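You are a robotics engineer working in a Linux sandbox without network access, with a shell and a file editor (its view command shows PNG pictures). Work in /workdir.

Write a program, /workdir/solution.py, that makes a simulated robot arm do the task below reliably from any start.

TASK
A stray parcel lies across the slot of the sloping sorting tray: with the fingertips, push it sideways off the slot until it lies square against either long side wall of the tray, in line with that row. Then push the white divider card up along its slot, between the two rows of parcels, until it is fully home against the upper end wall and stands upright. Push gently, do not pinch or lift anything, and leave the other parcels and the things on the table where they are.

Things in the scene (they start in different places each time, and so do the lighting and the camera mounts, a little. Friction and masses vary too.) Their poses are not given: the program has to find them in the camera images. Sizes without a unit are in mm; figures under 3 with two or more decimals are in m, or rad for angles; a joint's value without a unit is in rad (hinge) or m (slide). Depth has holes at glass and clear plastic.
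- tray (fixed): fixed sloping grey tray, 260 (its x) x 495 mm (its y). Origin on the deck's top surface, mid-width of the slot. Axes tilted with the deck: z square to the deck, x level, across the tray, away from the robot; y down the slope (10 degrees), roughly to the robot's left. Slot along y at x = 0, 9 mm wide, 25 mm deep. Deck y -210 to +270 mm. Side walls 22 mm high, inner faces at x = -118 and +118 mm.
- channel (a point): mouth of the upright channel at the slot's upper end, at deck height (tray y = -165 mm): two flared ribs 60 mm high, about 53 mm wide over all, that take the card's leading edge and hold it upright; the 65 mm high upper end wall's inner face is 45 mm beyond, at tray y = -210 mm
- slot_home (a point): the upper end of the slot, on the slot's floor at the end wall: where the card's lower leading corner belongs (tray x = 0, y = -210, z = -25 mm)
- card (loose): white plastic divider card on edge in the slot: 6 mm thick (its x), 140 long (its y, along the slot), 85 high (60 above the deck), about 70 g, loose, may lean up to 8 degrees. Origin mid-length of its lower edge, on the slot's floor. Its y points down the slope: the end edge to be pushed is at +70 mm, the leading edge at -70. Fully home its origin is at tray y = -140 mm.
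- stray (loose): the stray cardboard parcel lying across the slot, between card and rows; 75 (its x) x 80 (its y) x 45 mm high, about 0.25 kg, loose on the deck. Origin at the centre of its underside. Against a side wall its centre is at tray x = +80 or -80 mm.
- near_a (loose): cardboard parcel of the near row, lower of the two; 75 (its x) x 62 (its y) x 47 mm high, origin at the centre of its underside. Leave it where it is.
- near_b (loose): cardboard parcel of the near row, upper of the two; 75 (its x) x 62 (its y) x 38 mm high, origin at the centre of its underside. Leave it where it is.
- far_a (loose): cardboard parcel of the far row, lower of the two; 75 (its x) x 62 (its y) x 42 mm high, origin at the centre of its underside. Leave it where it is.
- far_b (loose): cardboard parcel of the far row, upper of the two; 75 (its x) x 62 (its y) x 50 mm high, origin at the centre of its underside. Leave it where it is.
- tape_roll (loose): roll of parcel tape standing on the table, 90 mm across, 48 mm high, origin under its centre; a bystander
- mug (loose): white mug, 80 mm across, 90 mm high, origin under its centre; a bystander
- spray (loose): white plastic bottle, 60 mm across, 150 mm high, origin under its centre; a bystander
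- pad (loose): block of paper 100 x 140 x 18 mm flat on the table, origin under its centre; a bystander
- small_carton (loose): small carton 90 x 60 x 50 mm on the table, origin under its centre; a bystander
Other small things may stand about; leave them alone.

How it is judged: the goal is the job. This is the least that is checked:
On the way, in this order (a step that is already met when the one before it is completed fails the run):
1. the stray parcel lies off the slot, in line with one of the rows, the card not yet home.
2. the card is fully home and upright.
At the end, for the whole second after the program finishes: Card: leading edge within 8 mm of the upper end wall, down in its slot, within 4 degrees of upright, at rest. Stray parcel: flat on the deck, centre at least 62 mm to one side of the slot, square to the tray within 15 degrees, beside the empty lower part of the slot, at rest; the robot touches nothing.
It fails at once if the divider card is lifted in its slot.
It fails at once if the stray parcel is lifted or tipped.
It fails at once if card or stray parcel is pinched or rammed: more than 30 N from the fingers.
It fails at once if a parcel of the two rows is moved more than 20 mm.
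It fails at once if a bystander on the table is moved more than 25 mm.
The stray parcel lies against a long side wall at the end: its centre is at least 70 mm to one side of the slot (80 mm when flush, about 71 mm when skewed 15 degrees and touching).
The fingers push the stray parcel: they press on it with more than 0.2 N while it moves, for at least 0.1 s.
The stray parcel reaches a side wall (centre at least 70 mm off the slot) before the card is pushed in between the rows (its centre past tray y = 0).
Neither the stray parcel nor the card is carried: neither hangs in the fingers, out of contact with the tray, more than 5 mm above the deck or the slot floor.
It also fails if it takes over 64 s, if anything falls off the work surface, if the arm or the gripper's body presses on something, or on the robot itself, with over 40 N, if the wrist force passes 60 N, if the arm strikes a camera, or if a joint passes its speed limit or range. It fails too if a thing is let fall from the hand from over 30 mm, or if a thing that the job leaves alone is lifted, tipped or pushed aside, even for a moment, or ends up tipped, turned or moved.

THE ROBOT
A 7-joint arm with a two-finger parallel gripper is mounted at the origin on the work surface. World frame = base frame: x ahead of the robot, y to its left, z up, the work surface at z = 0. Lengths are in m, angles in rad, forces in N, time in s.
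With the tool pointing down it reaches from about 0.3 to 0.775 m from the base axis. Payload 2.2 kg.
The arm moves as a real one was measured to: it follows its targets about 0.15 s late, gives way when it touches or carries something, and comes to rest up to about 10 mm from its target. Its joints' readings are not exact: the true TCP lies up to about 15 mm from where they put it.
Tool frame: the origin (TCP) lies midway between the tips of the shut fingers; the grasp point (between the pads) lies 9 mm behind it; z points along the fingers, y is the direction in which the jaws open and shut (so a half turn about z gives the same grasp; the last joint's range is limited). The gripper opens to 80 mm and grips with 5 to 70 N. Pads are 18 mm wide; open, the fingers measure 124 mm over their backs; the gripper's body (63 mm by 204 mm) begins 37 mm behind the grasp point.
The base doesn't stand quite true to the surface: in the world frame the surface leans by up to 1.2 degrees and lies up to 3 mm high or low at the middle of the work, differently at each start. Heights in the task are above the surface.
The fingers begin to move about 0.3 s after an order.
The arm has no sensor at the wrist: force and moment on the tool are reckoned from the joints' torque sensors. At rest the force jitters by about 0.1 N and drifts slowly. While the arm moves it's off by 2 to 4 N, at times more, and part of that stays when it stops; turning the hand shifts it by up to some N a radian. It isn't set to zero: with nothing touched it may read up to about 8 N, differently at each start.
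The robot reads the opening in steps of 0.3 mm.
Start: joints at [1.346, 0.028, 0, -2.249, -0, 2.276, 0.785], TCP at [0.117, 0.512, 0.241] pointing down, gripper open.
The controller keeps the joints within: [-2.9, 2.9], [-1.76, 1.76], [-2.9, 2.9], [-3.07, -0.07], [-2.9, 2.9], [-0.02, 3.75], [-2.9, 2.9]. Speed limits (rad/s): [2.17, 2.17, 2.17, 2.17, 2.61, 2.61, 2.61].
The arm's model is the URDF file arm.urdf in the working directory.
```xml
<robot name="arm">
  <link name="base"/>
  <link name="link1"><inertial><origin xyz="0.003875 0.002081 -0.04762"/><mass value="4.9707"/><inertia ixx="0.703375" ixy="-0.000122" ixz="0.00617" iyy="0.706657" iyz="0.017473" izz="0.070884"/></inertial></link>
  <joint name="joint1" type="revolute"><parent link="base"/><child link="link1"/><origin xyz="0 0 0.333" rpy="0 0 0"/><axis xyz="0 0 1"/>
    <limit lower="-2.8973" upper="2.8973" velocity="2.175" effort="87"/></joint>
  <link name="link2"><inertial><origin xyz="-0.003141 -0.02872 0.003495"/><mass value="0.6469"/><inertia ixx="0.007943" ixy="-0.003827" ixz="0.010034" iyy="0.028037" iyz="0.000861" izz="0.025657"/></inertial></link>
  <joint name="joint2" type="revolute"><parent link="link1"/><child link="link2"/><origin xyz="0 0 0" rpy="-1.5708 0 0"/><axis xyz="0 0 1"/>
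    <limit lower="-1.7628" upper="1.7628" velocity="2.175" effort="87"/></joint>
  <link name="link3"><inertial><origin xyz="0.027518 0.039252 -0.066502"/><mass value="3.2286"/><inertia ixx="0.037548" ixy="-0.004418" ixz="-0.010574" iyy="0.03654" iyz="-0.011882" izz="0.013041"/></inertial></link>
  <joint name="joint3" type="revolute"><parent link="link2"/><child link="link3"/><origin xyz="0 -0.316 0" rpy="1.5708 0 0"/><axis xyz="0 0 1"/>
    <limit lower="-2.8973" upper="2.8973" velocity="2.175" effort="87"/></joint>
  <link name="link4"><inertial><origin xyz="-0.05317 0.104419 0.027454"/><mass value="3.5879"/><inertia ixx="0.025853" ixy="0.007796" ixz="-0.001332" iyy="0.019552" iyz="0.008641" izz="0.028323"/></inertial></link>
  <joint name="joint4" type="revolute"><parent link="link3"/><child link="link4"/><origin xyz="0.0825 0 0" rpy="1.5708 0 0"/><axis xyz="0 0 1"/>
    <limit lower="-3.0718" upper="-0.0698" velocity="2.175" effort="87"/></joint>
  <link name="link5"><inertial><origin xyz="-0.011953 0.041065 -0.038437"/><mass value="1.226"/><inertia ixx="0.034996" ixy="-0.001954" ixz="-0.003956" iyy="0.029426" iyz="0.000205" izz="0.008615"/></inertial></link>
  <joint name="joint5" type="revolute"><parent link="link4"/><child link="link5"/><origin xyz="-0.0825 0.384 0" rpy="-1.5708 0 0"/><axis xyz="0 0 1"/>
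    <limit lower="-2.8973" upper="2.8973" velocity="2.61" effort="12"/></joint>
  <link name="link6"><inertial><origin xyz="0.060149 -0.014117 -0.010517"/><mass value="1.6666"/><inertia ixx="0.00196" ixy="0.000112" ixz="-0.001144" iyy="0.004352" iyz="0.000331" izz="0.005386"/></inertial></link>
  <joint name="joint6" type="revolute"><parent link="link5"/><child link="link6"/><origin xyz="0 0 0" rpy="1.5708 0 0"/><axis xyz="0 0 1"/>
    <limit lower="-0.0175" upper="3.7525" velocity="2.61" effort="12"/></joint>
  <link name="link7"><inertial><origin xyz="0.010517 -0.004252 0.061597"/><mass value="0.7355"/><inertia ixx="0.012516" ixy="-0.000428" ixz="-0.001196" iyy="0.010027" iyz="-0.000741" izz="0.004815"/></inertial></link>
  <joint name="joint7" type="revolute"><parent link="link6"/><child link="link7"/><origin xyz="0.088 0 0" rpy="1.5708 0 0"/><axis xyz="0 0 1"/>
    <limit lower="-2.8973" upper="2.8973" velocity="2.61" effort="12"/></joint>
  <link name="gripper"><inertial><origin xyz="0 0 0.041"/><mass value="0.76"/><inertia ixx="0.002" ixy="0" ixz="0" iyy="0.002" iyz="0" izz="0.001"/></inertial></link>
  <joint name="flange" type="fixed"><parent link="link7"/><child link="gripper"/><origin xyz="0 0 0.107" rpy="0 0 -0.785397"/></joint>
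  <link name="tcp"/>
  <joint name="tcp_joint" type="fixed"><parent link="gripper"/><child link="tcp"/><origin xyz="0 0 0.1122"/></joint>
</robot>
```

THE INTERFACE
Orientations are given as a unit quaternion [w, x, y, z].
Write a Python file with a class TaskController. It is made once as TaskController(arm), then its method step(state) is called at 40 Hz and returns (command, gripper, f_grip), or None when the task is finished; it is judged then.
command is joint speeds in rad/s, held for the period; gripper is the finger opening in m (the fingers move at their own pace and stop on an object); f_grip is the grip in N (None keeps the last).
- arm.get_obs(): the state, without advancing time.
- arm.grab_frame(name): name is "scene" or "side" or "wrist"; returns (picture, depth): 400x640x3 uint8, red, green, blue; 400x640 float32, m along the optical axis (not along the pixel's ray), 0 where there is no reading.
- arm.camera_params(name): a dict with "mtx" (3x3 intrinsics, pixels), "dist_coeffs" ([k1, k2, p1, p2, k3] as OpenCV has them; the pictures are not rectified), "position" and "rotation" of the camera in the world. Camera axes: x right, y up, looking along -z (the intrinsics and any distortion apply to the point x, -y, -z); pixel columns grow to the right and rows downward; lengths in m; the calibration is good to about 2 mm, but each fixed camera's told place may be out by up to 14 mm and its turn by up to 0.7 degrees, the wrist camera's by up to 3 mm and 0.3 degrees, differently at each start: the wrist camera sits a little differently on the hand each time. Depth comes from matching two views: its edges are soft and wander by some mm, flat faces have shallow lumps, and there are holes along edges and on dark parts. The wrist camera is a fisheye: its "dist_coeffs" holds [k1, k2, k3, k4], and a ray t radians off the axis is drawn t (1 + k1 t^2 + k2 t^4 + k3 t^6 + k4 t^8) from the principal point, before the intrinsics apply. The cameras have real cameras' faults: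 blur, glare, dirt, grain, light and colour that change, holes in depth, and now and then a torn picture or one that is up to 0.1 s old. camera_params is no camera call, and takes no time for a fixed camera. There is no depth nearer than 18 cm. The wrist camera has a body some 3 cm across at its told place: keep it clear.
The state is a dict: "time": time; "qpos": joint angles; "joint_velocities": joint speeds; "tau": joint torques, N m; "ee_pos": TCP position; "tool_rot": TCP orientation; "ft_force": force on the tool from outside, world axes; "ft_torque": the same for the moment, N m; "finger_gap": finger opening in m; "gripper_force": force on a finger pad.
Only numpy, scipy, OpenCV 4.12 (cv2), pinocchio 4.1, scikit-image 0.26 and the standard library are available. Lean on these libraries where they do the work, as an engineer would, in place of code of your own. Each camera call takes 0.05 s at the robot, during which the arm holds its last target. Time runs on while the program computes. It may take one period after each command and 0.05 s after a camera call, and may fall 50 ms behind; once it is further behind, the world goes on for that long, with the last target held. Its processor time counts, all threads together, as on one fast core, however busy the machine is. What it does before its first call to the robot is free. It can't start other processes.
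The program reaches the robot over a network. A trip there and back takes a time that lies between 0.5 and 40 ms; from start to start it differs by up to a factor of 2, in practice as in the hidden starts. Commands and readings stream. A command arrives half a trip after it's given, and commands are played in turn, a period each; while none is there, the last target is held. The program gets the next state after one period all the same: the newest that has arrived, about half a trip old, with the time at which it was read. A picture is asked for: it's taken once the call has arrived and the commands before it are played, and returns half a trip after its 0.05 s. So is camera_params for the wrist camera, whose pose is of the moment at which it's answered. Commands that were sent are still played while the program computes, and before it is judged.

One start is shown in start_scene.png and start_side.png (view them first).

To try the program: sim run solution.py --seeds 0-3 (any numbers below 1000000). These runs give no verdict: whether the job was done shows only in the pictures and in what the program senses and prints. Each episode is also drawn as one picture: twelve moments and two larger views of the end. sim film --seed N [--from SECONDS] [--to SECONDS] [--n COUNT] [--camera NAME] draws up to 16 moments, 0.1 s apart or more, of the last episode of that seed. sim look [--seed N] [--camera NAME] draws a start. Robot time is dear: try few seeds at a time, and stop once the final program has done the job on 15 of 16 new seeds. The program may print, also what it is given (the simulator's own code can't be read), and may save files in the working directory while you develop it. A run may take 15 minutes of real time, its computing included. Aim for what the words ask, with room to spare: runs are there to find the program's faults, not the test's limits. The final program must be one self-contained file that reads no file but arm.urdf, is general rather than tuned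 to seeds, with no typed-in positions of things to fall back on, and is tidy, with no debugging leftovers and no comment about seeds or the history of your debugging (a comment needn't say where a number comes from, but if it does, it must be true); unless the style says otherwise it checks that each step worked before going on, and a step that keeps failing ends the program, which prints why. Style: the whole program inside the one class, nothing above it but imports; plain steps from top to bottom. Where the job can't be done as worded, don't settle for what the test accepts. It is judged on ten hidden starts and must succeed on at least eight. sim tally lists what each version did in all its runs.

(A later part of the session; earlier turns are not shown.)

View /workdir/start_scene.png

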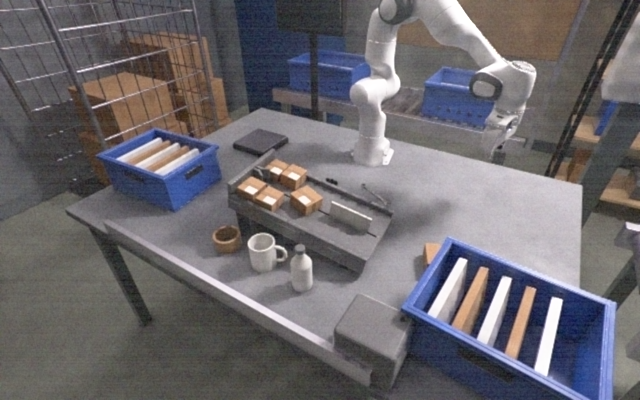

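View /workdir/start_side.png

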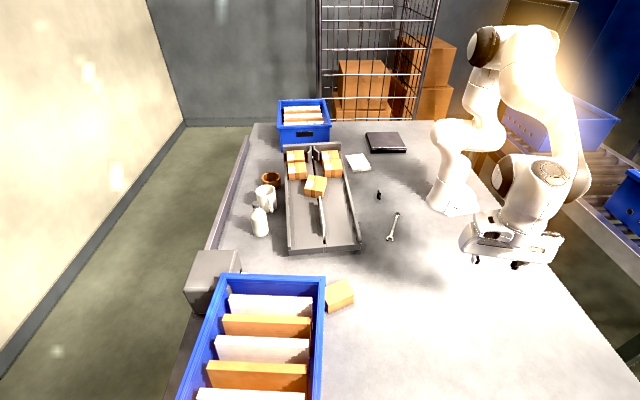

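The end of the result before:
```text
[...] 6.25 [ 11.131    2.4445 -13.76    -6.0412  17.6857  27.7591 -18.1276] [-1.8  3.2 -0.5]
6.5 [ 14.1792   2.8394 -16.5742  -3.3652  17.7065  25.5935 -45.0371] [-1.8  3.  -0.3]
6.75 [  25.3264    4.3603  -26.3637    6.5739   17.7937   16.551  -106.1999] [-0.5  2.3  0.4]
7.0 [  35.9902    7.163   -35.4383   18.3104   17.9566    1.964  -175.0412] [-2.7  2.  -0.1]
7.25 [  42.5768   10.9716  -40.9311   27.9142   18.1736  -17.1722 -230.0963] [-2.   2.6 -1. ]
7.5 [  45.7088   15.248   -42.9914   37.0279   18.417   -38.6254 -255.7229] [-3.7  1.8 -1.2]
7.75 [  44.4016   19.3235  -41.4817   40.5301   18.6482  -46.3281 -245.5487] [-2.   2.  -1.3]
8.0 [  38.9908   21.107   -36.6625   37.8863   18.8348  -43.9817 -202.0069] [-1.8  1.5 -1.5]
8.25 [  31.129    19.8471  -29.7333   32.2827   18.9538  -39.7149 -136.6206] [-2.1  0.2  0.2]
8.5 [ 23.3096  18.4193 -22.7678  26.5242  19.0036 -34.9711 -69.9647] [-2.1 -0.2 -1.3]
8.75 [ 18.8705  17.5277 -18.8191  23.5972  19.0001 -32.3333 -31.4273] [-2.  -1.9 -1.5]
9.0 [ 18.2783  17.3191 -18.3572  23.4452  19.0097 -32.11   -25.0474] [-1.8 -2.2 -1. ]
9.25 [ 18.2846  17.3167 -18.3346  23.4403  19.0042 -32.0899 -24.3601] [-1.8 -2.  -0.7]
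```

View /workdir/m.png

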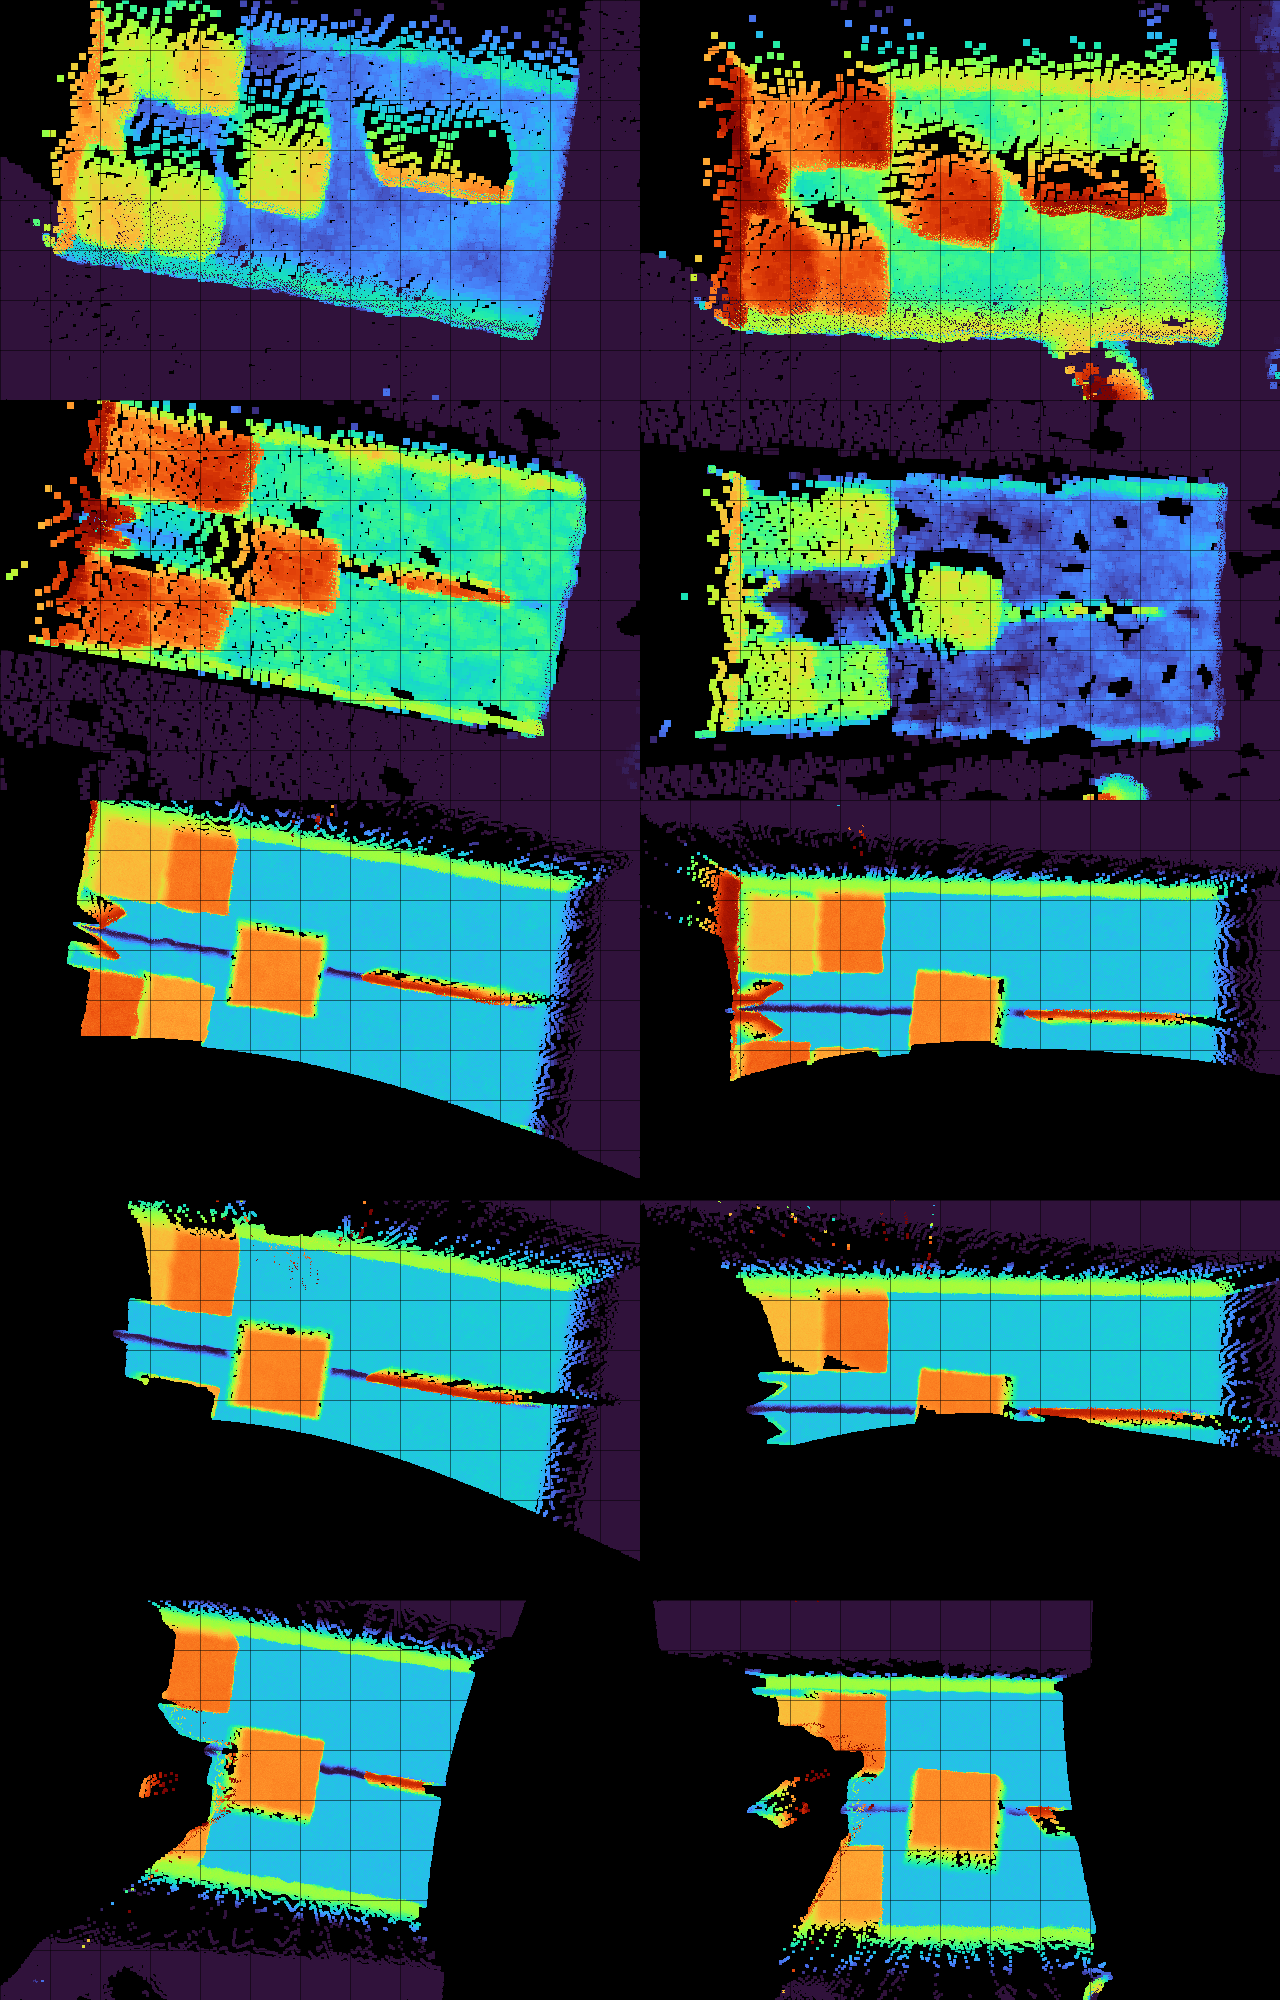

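```bash
cd /workdir; cat > solution.py <<'E'
from collections import deque

import cv2
import numpy as np
import pinocchio as pin
from scipy.spatial.transform import Rotation


class TaskController:
    """Pushes the stray parcel against a side wall, then the divider card home.

    Everything is measured in depth pictures and planned in the tray's frame. The steps are
    generators that yield one command a period; a RuntimeError ends the program with its reason.
    """

    # The things (m, rad)
    SLOPE = np.radians(10)
    TRAY_SIZE = (0.260, 0.495)
    TRAY_MIDDLE_Y = 0.0225
    DECK_END_Y = 0.270
    WALL_X, WALL_MIDDLE_X, WALL_HEIGHT = 0.118, 0.124, 0.022
    END_WALL_Y = -0.210
    STRAY_SIZE, STRAY_HEIGHT = (0.075, 0.080), 0.045
    STRAY_FLUSH_X = 0.0805
    CARD_LENGTH, CARD_TOP, CARD_HEIGHT = 0.140, 0.060, 0.085
    CARD_HOME_END_Y = END_WALL_Y + CARD_LENGTH

    # The robot and its use (m, rad, s, N)
    DT = 0.025
    LAG_PERIODS = 7
    MAX_JOINT_SPEED = 1.6
    TRIM_GAIN = 3.0
    TRIM_LIMIT = np.array([0.025] * 3 + [0.08] * 3)
    PAD_HALF_WIDTH = 0.009
    STRAY_OPENING = 0.032
    STANDOFF = 0.018
    CLEAR_HEIGHT = 0.105
    SEAT_FORCE = 6.0
    BLOCKED_FORCE = 10.0
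    TRIES = 3
    LAST_START_TIME = 46.0

    def __init__(self, arm):
        self.arm = arm
        self.model = pin.buildModelFromUrdf("arm.urdf")
        self.data = self.model.createData()
        self.tcp = self.model.getFrameId("tcp")
        self.rng = np.random.default_rng(0)
        self.rays = {}
        self.opening = self.STRAY_OPENING
        self.trim = np.zeros(6)
        self.forces = deque(maxlen=6)
        self.script = self.run()

    def step(self, state):
        self.state = state
        self.forces.append(state["ft_force"])
        try:
            return next(self.script, None)
        except RuntimeError as reason:
            print(f"Stopped: {reason}")
            return None

    # ------------------------------------------------------------------ the job

    def run(self):
        self.q = np.array(self.state["qpos"])
        self.goal = self.hand_pose()
        self.past_goals = deque([self.goal], maxlen=self.LAG_PERIODS)

        # 1. Find the tray with the fixed cameras, then look at it closely from above.
        self.tray = yield from self.measure(self.find_tray)
        scene = yield from self.survey()

        # 2. Push the stray parcel against a side wall.
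        side = self.choose_side(scene)
        for _ in range(self.TRIES):
            self.check_time()
            yield from self.push_stray(scene, side)
            scene = yield from self.survey()
            fault = self.stray_fault(scene)
            if not fault:
                break
            print(fault)
        else:
            raise RuntimeError(fault)

        # 3. Push the card home.
        for _ in range(self.TRIES):
            self.check_time()
            yield from self.push_card(scene)
            scene = yield from self.survey()
            fault = self.card_fault(scene)
            if not fault:
                break
            print(fault)
        else:
            raise RuntimeError(fault)

        # 4. The parcel must still lie where it was put.
        if fault := self.stray_fault(scene):
            raise RuntimeError(fault)
        print("Done: the stray parcel lies against the wall and the card is home.")

    def check_time(self):
        if self.state["time"] > self.LAST_START_TIME:
            raise RuntimeError("no time is left for another push")

    def survey(self):
        """Holds the wrist camera square above the slot and measures the tray and what is in it."""
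        view = self.in_tray([-0.045, -0.010, 0.320], self.tool_turn(about_y=-11))
        yield from self.move(view, speed=0.30)
        yield from self.rest(0.4)
        return (yield from self.measure(self.read_scene))

    def choose_side(self, scene):
        """The nearer wall, unless the row on that side leaves the parcel little room to pass."""
        x, y, yaw = scene["stray"]
        upper_corner = y - self.stray_reach(yaw)[1]
        cost = {side: -side * x + 3 * max(0.0, 0.012 - (upper_corner - scene["row_end"][side]))
                for side in (-1, 1)}
        return min(cost, key=cost.get)

    def stray_reach(self, yaw):
        """How far the parcel reaches from its centre along the tray's x and y."""
        return np.abs(self.turn2d(yaw)) @ self.STRAY_SIZE / 2

    def push_stray(self, scene, side):
        """Two parted fingertips square the parcel as they push it; the wall ends the push."""
        x, y, yaw = scene["stray"]
        self.opening = self.STRAY_OPENING
        # The tips lead, so that they touch low down; the hand's body is tipped clear of the card.
        turn = self.tool_turn(about_x=2, about_y=-5 * side)
        # The slope pulls the parcel downhill, so the fingers bear a little below its middle.
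        below = 0.005
        start_x = x - side * (self.stray_reach(yaw)[0] + self.PAD_HALF_WIDTH + self.STANDOFF)
        end_x = side * (self.WALL_X - self.STRAY_SIZE[0] - self.PAD_HALF_WIDTH)
        clear_of_row = scene["row_end"][side] + self.STRAY_SIZE[1] / 2 + 0.014
        end_y = np.clip(clear_of_row, y, y + 0.010)
        yield from self.push([[start_x, y + below, 0.028], [end_x, end_y + below, 0.024]],
                             turn, speed=0.030)

    def push_card(self, scene):
        """The shut fingertips, broadside on, push the card's end edge; the end wall ends the push."""
        end_y, top_x = scene["card"]
        self.opening = 0.0
        turn = self.tool_turn(about_x=-8, about_z=90)
        # The tips meet the edge where it leans, then come over the slot to help the card upright.
        # They sink all the way, so that their friction holds the card down.
        high, low = 0.030, 0.024
        edge_x = top_x * (1 - (self.CARD_TOP - high) / self.CARD_HEIGHT)
        start = np.array([edge_x, end_y + self.PAD_HALF_WIDTH + self.STANDOFF, high])
        end = np.array([0.0, self.CARD_HOME_END_Y + self.PAD_HALF_WIDTH, low])
        middle = (start + 2 * end) / 3 * [0, 1, 1]
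        yield from self.push([start, middle, end], turn, speed=0.045)

    def stray_fault(self, scene):
        x, _, yaw = scene["stray"]
        if abs(x) < self.STRAY_FLUSH_X - 0.004 or abs(yaw) > np.radians(5):
            return (f"the stray parcel is not square against a wall: {1000 * abs(x):.0f} mm off "
                    f"the slot, turned {np.degrees(yaw):.0f} degrees")
        return None

    def card_fault(self, scene):
        end_y, top_x = scene["card"]
        gap, lean = end_y - self.CARD_HOME_END_Y, np.degrees(top_x / self.CARD_HEIGHT)
        if gap > 0.005 or abs(lean) > 3.5:
            return (f"the card is not home and upright: {1000 * gap:.0f} mm short, "
                    f"leaning {lean:.0f} degrees")
        return None

    # ------------------------------------------------------------------ moving

    def push(self, path, turn, speed):
        """Comes down at the path's start, pushes along it until seated, backs off and rises."""
        path = np.array(path)
        heading = (path[-1] - path[-2]) * [1, 1, 0]
        heading /= np.linalg.norm(heading)
        ahead, down = self.tray.rotation @ heading, -self.tray.rotation[:, 2]

        yield from self.move(self.in_tray([*path[0, :2], self.CLEAR_HEIGHT], turn), speed=0.25)
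        yield from self.rest(0.6, trim=True)
        landed_on_something = yield from self.feel_along([path[0]], 0.060, down, self.BLOCKED_FORCE)
        if landed_on_something:
            print("the fingers met something on the way down")
        else:
            yield from self.rest(0.5, trim=True)
            # The last stretch is slow and aims past the stop, as the arm gives way under load.
            slow_from, beyond = path[-1] - 0.010 * heading, path[-1] + 0.030 * heading
            blocked = yield from self.feel_along([*path[1:-1], slow_from], speed, ahead,
                                                 self.BLOCKED_FORCE)
            if blocked:
                print("the push was blocked on the way")
            else:
                yield from self.feel_along([beyond], 0.012, ahead, self.SEAT_FORCE)
            # The fingers must be off the thing before they rise, or they would drag it up.
            here = self.tray.actInv(self.hand_pose().translation)
            back = self.tray.actInv(self.goal.translation)
            back -= heading * ((back - here) @ heading + self.STANDOFF)
            yield from self.move(self.in_tray(back, turn), speed=0.05, trim=True)
            yield from self.rest(0.2)
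        x, y, _ = self.tray.actInv(self.goal.translation)
        yield from self.move(self.in_tray([x, y, self.CLEAR_HEIGHT], turn), speed=0.12, trim=True)

    def feel_along(self, points, speed, ahead, force_limit):
        """Moves through points of the tray; stops and returns True if the resistance grows too much."""
        force_before = np.mean(self.forces, axis=0)
        for point in points:
            start, end = self.goal.translation.copy(), self.tray.act(np.array(point))
            periods = int(np.linalg.norm(end - start) / speed / self.DT) + 1
            for position in np.linspace(start, end, periods + 1)[1:]:
                if (force_before - np.mean(self.forces, axis=0)) @ ahead > force_limit:
                    return True
                yield self.command(pin.SE3(self.goal.rotation, position), trim=True, ahead=ahead)
        return False

    def move(self, end, speed, trim=False):
        """Moves smoothly along a straight line to a pose, at a mean speed."""
        start = self.goal
        shift = end.translation - start.translation
        twist = pin.log3(end.rotation @ start.rotation.T)
        length = np.linalg.norm(shift)
        duration = max(length / speed, np.linalg.norm(twist) / 0.8, 0.5)
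        for u in np.linspace(0, 1, int(duration / self.DT) + 1)[1:]:
            s = (1 - np.cos(np.pi * u)) / 2
            pose = pin.SE3(pin.exp3(s * twist) @ start.rotation, start.translation + s * shift)
            yield self.command(pose, trim, ahead=shift / max(length, 1e-6))

    def rest(self, duration, trim=False):
        for _ in range(round(duration / self.DT)):
            yield self.command(self.goal, trim)

    def command(self, goal, trim, ahead=np.zeros(3)):
        """Joint speeds that take the arm's target to the goal.

        With trim, the hand's error is integrated away, except along `ahead`, where the arm stays soft.
        """
        if trim:
            error = self.pose_error(self.past_goals[0], self.hand_pose())
            error[:3] -= (error[:3] @ ahead) * ahead
            self.trim = np.clip(self.trim + self.TRIM_GAIN * self.DT * error,
                                -self.TRIM_LIMIT, self.TRIM_LIMIT)
        self.goal = goal
        self.past_goals.append(goal)

        jacobian = pin.computeFrameJacobian(self.model, self.data, self.q, self.tcp,
                                            pin.LOCAL_WORLD_ALIGNED)
        target = pin.updateFramePlacement(self.model, self.data, self.tcp)
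        inverse = np.linalg.pinv(jacobian, rcond=1e-2)
        elbow_upright = -2.0 * self.DT * self.q[2] * np.eye(7)[2]
        change = (inverse @ (self.pose_error(goal, target) + self.trim)
                  + (np.eye(7) - inverse @ jacobian) @ elbow_upright)
        change /= max(1.0, np.abs(change).max() / (self.MAX_JOINT_SPEED * self.DT))
        self.q = self.q + change
        return change / self.DT, self.opening, 20.0

    def hand_pose(self):
        turn = Rotation.from_quat(self.state["tool_rot"], scalar_first=True).as_matrix()
        return pin.SE3(turn, np.array(self.state["ee_pos"]))

    def in_tray(self, position, turn):
        return self.tray * pin.SE3(turn, np.array(position))

    @staticmethod
    def tool_turn(about_x=0, about_y=0, about_z=0):
        """The tool pointing at the deck, jaws along the slot, then turned about the tray's axes (degrees)."""
        turn = Rotation.from_euler("zyx", [about_z, about_y, about_x], degrees=True)
        return turn.as_matrix() @ np.diag([1.0, -1.0, -1.0])

    @staticmethod
    def pose_error(wanted, actual):
        return np.r_[wanted.translation - actual.translation,
                     pin.log3(wanted.rotation @ actual.rotation.T)]

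    # ------------------------------------------------------------------ seeing

    def measure(self, reading):
        """Takes a reading, with fresh pictures again if it makes no sense."""
        for _ in range(self.TRIES):
            try:
                return reading()
            except LookupError as missing:
                reason = f"cannot find {missing}"
                yield from self.rest(0.2)
        raise RuntimeError(reason)

    def cloud(self, name):
        """A camera's depth picture as points in the world."""
        _, depth = self.arm.grab_frame(name)
        camera = self.arm.camera_params(name)
        if name not in self.rays:
            rows, columns = np.indices(depth.shape, dtype=float)
            pixels = np.dstack([columns, rows]).reshape(-1, 1, 2)
            undistort = cv2.fisheye.undistortPoints if name == "wrist" else cv2.undistortPoints
            x, y = undistort(pixels, camera["mtx"], camera["dist_coeffs"]).reshape(-1, 2).T
            self.rays[name] = np.c_[x, -y, -np.ones_like(x)]
        depth = depth.ravel()
        points = self.rays[name][depth > 0] * depth[depth > 0, None]
        turn = Rotation.from_quat(camera["rotation"], scalar_first=True)
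        return points @ turn.as_matrix().T + camera["position"]

    def find_tray(self):
        """The tray's rough pose, from the fixed camera that shows it best."""
        score, tray = max((self.rough_tray(self.cloud(name)) for name in ("scene", "side")),
                          key=lambda found: found[0])
        if score < 0.4:
            raise LookupError("the tray in the fixed cameras")
        return tray

    def rough_tray(self, points):
        """Finds the largest plane in reach that slopes like the deck, and the tray's outline in it."""
        points = points[(np.hypot(points[:, 0], points[:, 1]) < 0.9) & (points[:, 0] > 0.15)
                        & (np.abs(points[:, 2] - 0.08) < 0.13)]
        if len(points) < 1000:
            return 0.0, None
        table = self.fit_plane(points, pin.SE3.Identity(), (0.03, 0.015, 0.008))
        raised = points[self.seen_from(table, points)[:, 2] > 0.025]
        samples = raised[self.rng.choice(len(raised), 1500)]
        a, b, c = raised[self.rng.choice(len(raised), (3, 20000))]
        normals = np.cross(b - a, c - a)
        normals *= (np.sign(normals[:, 2]) / (np.linalg.norm(normals, axis=1) + 1e-12))[:, None]
        likely = np.linalg.norm(normals - [0, np.sin(self.SLOPE), np.cos(self.SLOPE)], axis=1) < 0.09
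        if not likely.any():
            return 0.0, None
        normals, a = normals[likely], a[likely]
        on_plane = np.abs(samples @ normals.T - np.sum(a * normals, axis=1)) < 0.004
        best = on_plane.sum(axis=0).argmax()
        deck = self.laid_on(pin.SE3(np.eye(3), np.median(samples[on_plane[:, best]], axis=0)),
                            a[best], normals[best])
        deck = self.fit_plane(samples[on_plane[:, best]], deck, (0.008,))

        local = self.seen_from(deck, points)
        belongs = ((np.abs(local[:, 2] - 0.030) < 0.042)
                   & (self.seen_from(table, points)[:, 2] > 0.025))
        score, x, y, yaw = self.fit_rectangle(local[:, :2], belongs, self.TRAY_SIZE,
                                              np.radians(np.arange(-30, 31, 2)), cell=0.010)
        return score, self.shifted(self.shifted(deck, x, y, yaw), 0, -self.TRAY_MIDDLE_Y, 0)

    def read_scene(self):
        """Corrects the tray's pose and measures the loose things in it, from one wrist picture."""
        points = self.cloud("wrist")
        self.tray = self.exact_tray(points[::3])
        local = self.seen_from(self.tray, points)
        local = local[(np.abs(local[:, 0]) < self.WALL_MIDDLE_X) & (local[:, 2] < 0.075)
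                      & (local[:, 1] > self.END_WALL_Y) & (local[:, 1] < self.DECK_END_Y)]
        stray = self.find_stray(local)
        others = local[~self.within_stray(local, stray, margin=0.006)]
        return {"stray": stray, "card": self.find_card(others),
                "row_end": {side: self.find_row_end(others, side) for side in (-1, 1)}}

    def exact_tray(self, points):
        """Fits the deck, then the tops of the side walls, then the end wall's inner face."""
        x, y, _ = self.seen_from(self.tray, points).T
        open_deck = (np.abs(x) < 0.10) & (y > -0.05) & (y < 0.25)
        tray = self.fit_plane(points[open_deck], self.tray, (0.025, 0.012, 0.005, 0.002))

        for band in (0.040, 0.020, 0.010):
            x, y, z = self.seen_from(tray, points).T
            off = x - np.sign(x) * self.WALL_MIDDLE_X
            top = ((np.abs(z - self.WALL_HEIGHT) < 0.003) & (np.abs(off) < band)
                   & (y > -0.04) & (y < 0.25))
            walls = [top & (x < 0), top & (x > 0)]
            if min(wall.sum() for wall in walls) < 150:
                raise LookupError("the tray's side walls")
            slant, shift = np.mean([np.polyfit(y[wall], off[wall], 1) for wall in walls], axis=0)
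            tray = self.shifted(tray, shift, 0, -np.arctan(slant))

        x, y, z = self.seen_from(tray, points).T
        face = ((np.abs(np.abs(x) - 0.075) < 0.035) & (np.abs(y - self.END_WALL_Y) < 0.05)
                & (np.abs(z - 0.058) < 0.003))
        if face.sum() < 30:
            raise LookupError("the tray's end wall")
        return self.shifted(tray, 0, np.percentile(y[face], 70) - self.END_WALL_Y, 0)

    def find_stray(self, local):
        """The stray parcel's x, y and yaw, from its top face."""
        local = local[local[:, 1] > self.CARD_HOME_END_Y - 0.02]
        top = np.abs(local[:, 2] - self.STRAY_HEIGHT) < 0.004
        score, *pose = self.fit_rectangle(local[:, :2], top, self.STRAY_SIZE,
                                          np.radians(np.arange(-44, 45, 4)), cell=0.004)
        if score < 0.6:
            raise LookupError("the stray parcel")
        near = self.within_stray(local, pose, margin=0.012)
        yaws = pose[2] + np.radians(np.arange(-5, 5.1, 0.5))
        return self.fit_rectangle(local[near, :2], top[near], self.STRAY_SIZE, yaws, cell=0.0015)[1:]

    def within_stray(self, local, stray, margin):
        own = (local[:, :2] - stray[:2]) @ self.turn2d(stray[2])
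        return np.all(np.abs(own) < np.array(self.STRAY_SIZE) / 2 + margin, axis=1)

    def find_card(self, local):
        """The y of the card's end edge and the x of its top edge."""
        x, y, z = local.T
        top = (np.abs(x) < 0.022) & (z > self.CARD_TOP - 0.008) & (y > self.CARD_HOME_END_Y - 0.07)
        if top.sum() < 60:
            raise LookupError("the card")
        end_y = np.percentile(y[top], 99.5)
        rear = top & (y > end_y - self.CARD_LENGTH / 2)
        if rear.sum() < 40:
            raise LookupError("the card's end")
        return end_y, np.median(x[rear])

    def find_row_end(self, local, side):
        """The y at which a row of parcels ends downhill."""
        x, y, z = local.T
        row = (np.abs(side * x - self.STRAY_FLUSH_X) < 0.030) & (z > 0.034)
        if row.sum() < 300:
            raise LookupError("a row of parcels")
        return np.percentile(y[row], 99.5)

    def fit_rectangle(self, xy, belongs, size, yaws, cell):
        """The rectangle that best covers the points that belong and avoids the rest: score, x, y, yaw."""
        box = tuple(round(length / cell) | 1 for length in size)
        best = (-np.inf, 0.0, 0.0, 0.0)
        for yaw in yaws:
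            own = xy @ self.turn2d(yaw)
            corner = own.min(axis=0)
            columns, rows = np.rint((own - corner) / cell).astype(int).T
            shape = rows.max() + 1, columns.max() + 1
            cells = np.ravel_multi_index((rows, columns), shape)
            votes = np.bincount(cells, 2.0 * belongs - 1, np.prod(shape))
            votes = votes / np.maximum(np.bincount(cells, minlength=len(votes)), 1)
            cover = cv2.blur(votes.reshape(shape), box, borderType=cv2.BORDER_CONSTANT)
            _, score, _, place = cv2.minMaxLoc(cv2.GaussianBlur(cover, (0, 0), 1.0))
            best = max(best, (score, *self.turn2d(yaw) @ (corner + cell * np.array(place)), yaw))
        return best

    def fit_plane(self, points, frame, bands):
        """Lays a frame on the points near its own plane, taken from ever narrower bands."""
        for band in bands:
            height = self.seen_from(frame, points)[:, 2]
            near = points[np.abs(height - np.median(height)) < band] if len(points) else points
            if len(near) < 20:
                raise LookupError("a flat surface")
            normal = np.linalg.eigh(np.cov(near.T))[1][:, 0]
            frame = self.laid_on(frame, near.mean(axis=0), normal * np.sign(normal[2]))
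        return frame

    @staticmethod
    def laid_on(frame, point, normal):
        """The frame dropped onto the plane through a point, its heading kept."""
        y = np.cross(normal, frame.rotation[:, 0])
        y /= np.linalg.norm(y)
        origin = frame.translation + normal * ((point - frame.translation) @ normal)
        return pin.SE3(np.c_[np.cross(y, normal), y, normal], origin)

    @staticmethod
    def shifted(frame, x, y, yaw):
        return frame * pin.SE3(pin.exp3(np.array([0.0, 0.0, yaw])), np.array([x, y, 0.0]))

    @staticmethod
    def seen_from(frame, points):
        return (points - frame.translation) @ frame.rotation

    @staticmethod
    def turn2d(yaw):
        return np.array([[np.cos(yaw), -np.sin(yaw)], [np.sin(yaw), np.cos(yaw)]])
E
cat > off.py <<'E'
import pickle,glob,time,numpy as np,cv2,sys
from solution import TaskController as T
np.set_printoptions(precision=4,suppress=True,linewidth=160)
class A:
    def grab_frame(s,n): return s.r['im'],s.r['d']
    def camera_params(s,n): return s.r['cp']
def draw(c,P):
    Q=c.seen_from(c.tray,P);H=np.full((320,560),-1.);i=((Q[:,0]+.16)*1000).astype(int);j=((Q[:,1]+.25)*1000).astype(int);m=(i>=0)&(i<320)&(j>=0)&(j<560)&(Q[:,2]<.1)
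    np.maximum.at(H,(i[m],j[m]),Q[m,2]);H=np.where(H>-1,H,cv2.dilate(H,np.ones((3,3))))
    h=cv2.applyColorMap(np.clip((H+.025)/.095*255,0,255).astype('u1'),cv2.COLORMAP_TURBO);h[H==-1]=0
    cv2.rectangle(h,(40,42),(520,278),(255,255,255),1);return h
if __name__=='__main__':
  for f in sorted(glob.glob('data/p*.pkl')):
    rec,log=pickle.load(open(f,'rb'));a=A();c=T(a)
    for k in (0,1):
        a.r=rec[k];t=time.process_time();s,tr=c.rough_tray(c.cloud(a.r['name']));print(s,tr.translation,tr.rotation[:,0],tr.rotation[:,2],time.process_time()-t)
E
OMP_NUM_THREADS=1 python3 off.py
cat > hook.py <<'E'


import pickle, time
Base = TaskController
class TaskController(Base):
    def __init__(s, arm):
        s.rec=[]; s.log=[]; outer=s; s.real=arm; s.n=0
        class W:
            def grab_frame(w,n):
                im,d=arm.grab_frame(n); outer.rec.append(dict(name=n,im=im,d=d,t=outer.state['time'])); return im,d
            def camera_params(w,n):
                cp=arm.camera_params(n); outer.rec[-1]['cp']=cp; return cp
        super().__init__(W()); s.phase='init'
        np.set_printoptions(precision=1,suppress=True,linewidth=160)
    def step(s,st):
        r=super().step(st)
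        if hasattr(s,'tray'):
            s.log.append((st['time'],s.phase,s.tray.actInv(s.goal.translation),s.tray.actInv(np.array(st['ee_pos'])),s.tray.rotation.T@st['ft_force'],s.trim.copy(),s.pose_error(s.goal,s.hand_pose())[3:],st['qpos']))
        if r is None:
            f='data/r%d.pkl'%(abs(s.rec[0]['cp']['position'][0])*1e6); print(f); pickle.dump((s.rec,s.log),open(f,'wb'))
        return r
    def read_scene(s):
        old=s.tray; r=super().read_scene(); d=old.actInv(s.tray); s.rec[-1]['tray']=s.tray.homogeneous
        print('t%.1f'%s.state['time'],'tray',s.tray.translation*1e3,'yaw %.1f'%np.degrees(np.arctan2(*s.tray.rotation[1::-1,0])),'d',d.translation*1e3,np.degrees(pin.log3(d.rotation)),'stray',np.array(r['stray'])*[1e3,1e3,57.3],'card',np.array(r['card'])*1e3,'rows',np.array(list(r['row_end'].values()))*1e3)
        return r
    def feel_along(s,p,v,a,f):
        s.n+=1; s.phase='feel%d'%s.n; i=len(s.log); f0=np.mean(s.forces,axis=0)
        r=yield from super().feel_along(p,v,a,f)
        s.phase='after%d'%s.n
        print('  feel t%.1f'%s.state['time'],r,'goal',s.log[-1][2]*1e3,'at',s.log[-1][3]*1e3,'maxF %.1f'%max((f0-s.tray.rotation@l[4])@a for l in s.log[i:]))
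        return r
E
cat solution.py hook.py > dev.py
```

```text
0.7906440523995377 [ 0.4852 -0.0426  0.0915] [ 0.9945  0.1043 -0.0101] [-0.0077  0.1692  0.9856] 0.19989052000000007
0.8656823259442765 [ 0.499  -0.041   0.1128] [0.9989 0.0403 0.0245] [-0.0318  0.1918  0.9809] 0.18106695100000003
0.8316392006379287 [ 0.5402 -0.0017  0.1221] [ 0.9967 -0.0764 -0.0273] [0.0414 0.1891 0.9811] 0.17568422900000003
0.838192048698255 [ 0.5582 -0.0197  0.0926] [ 0.9969 -0.0753 -0.023 ] [0.0364 0.1818 0.9827] 0.1604306419999999
```

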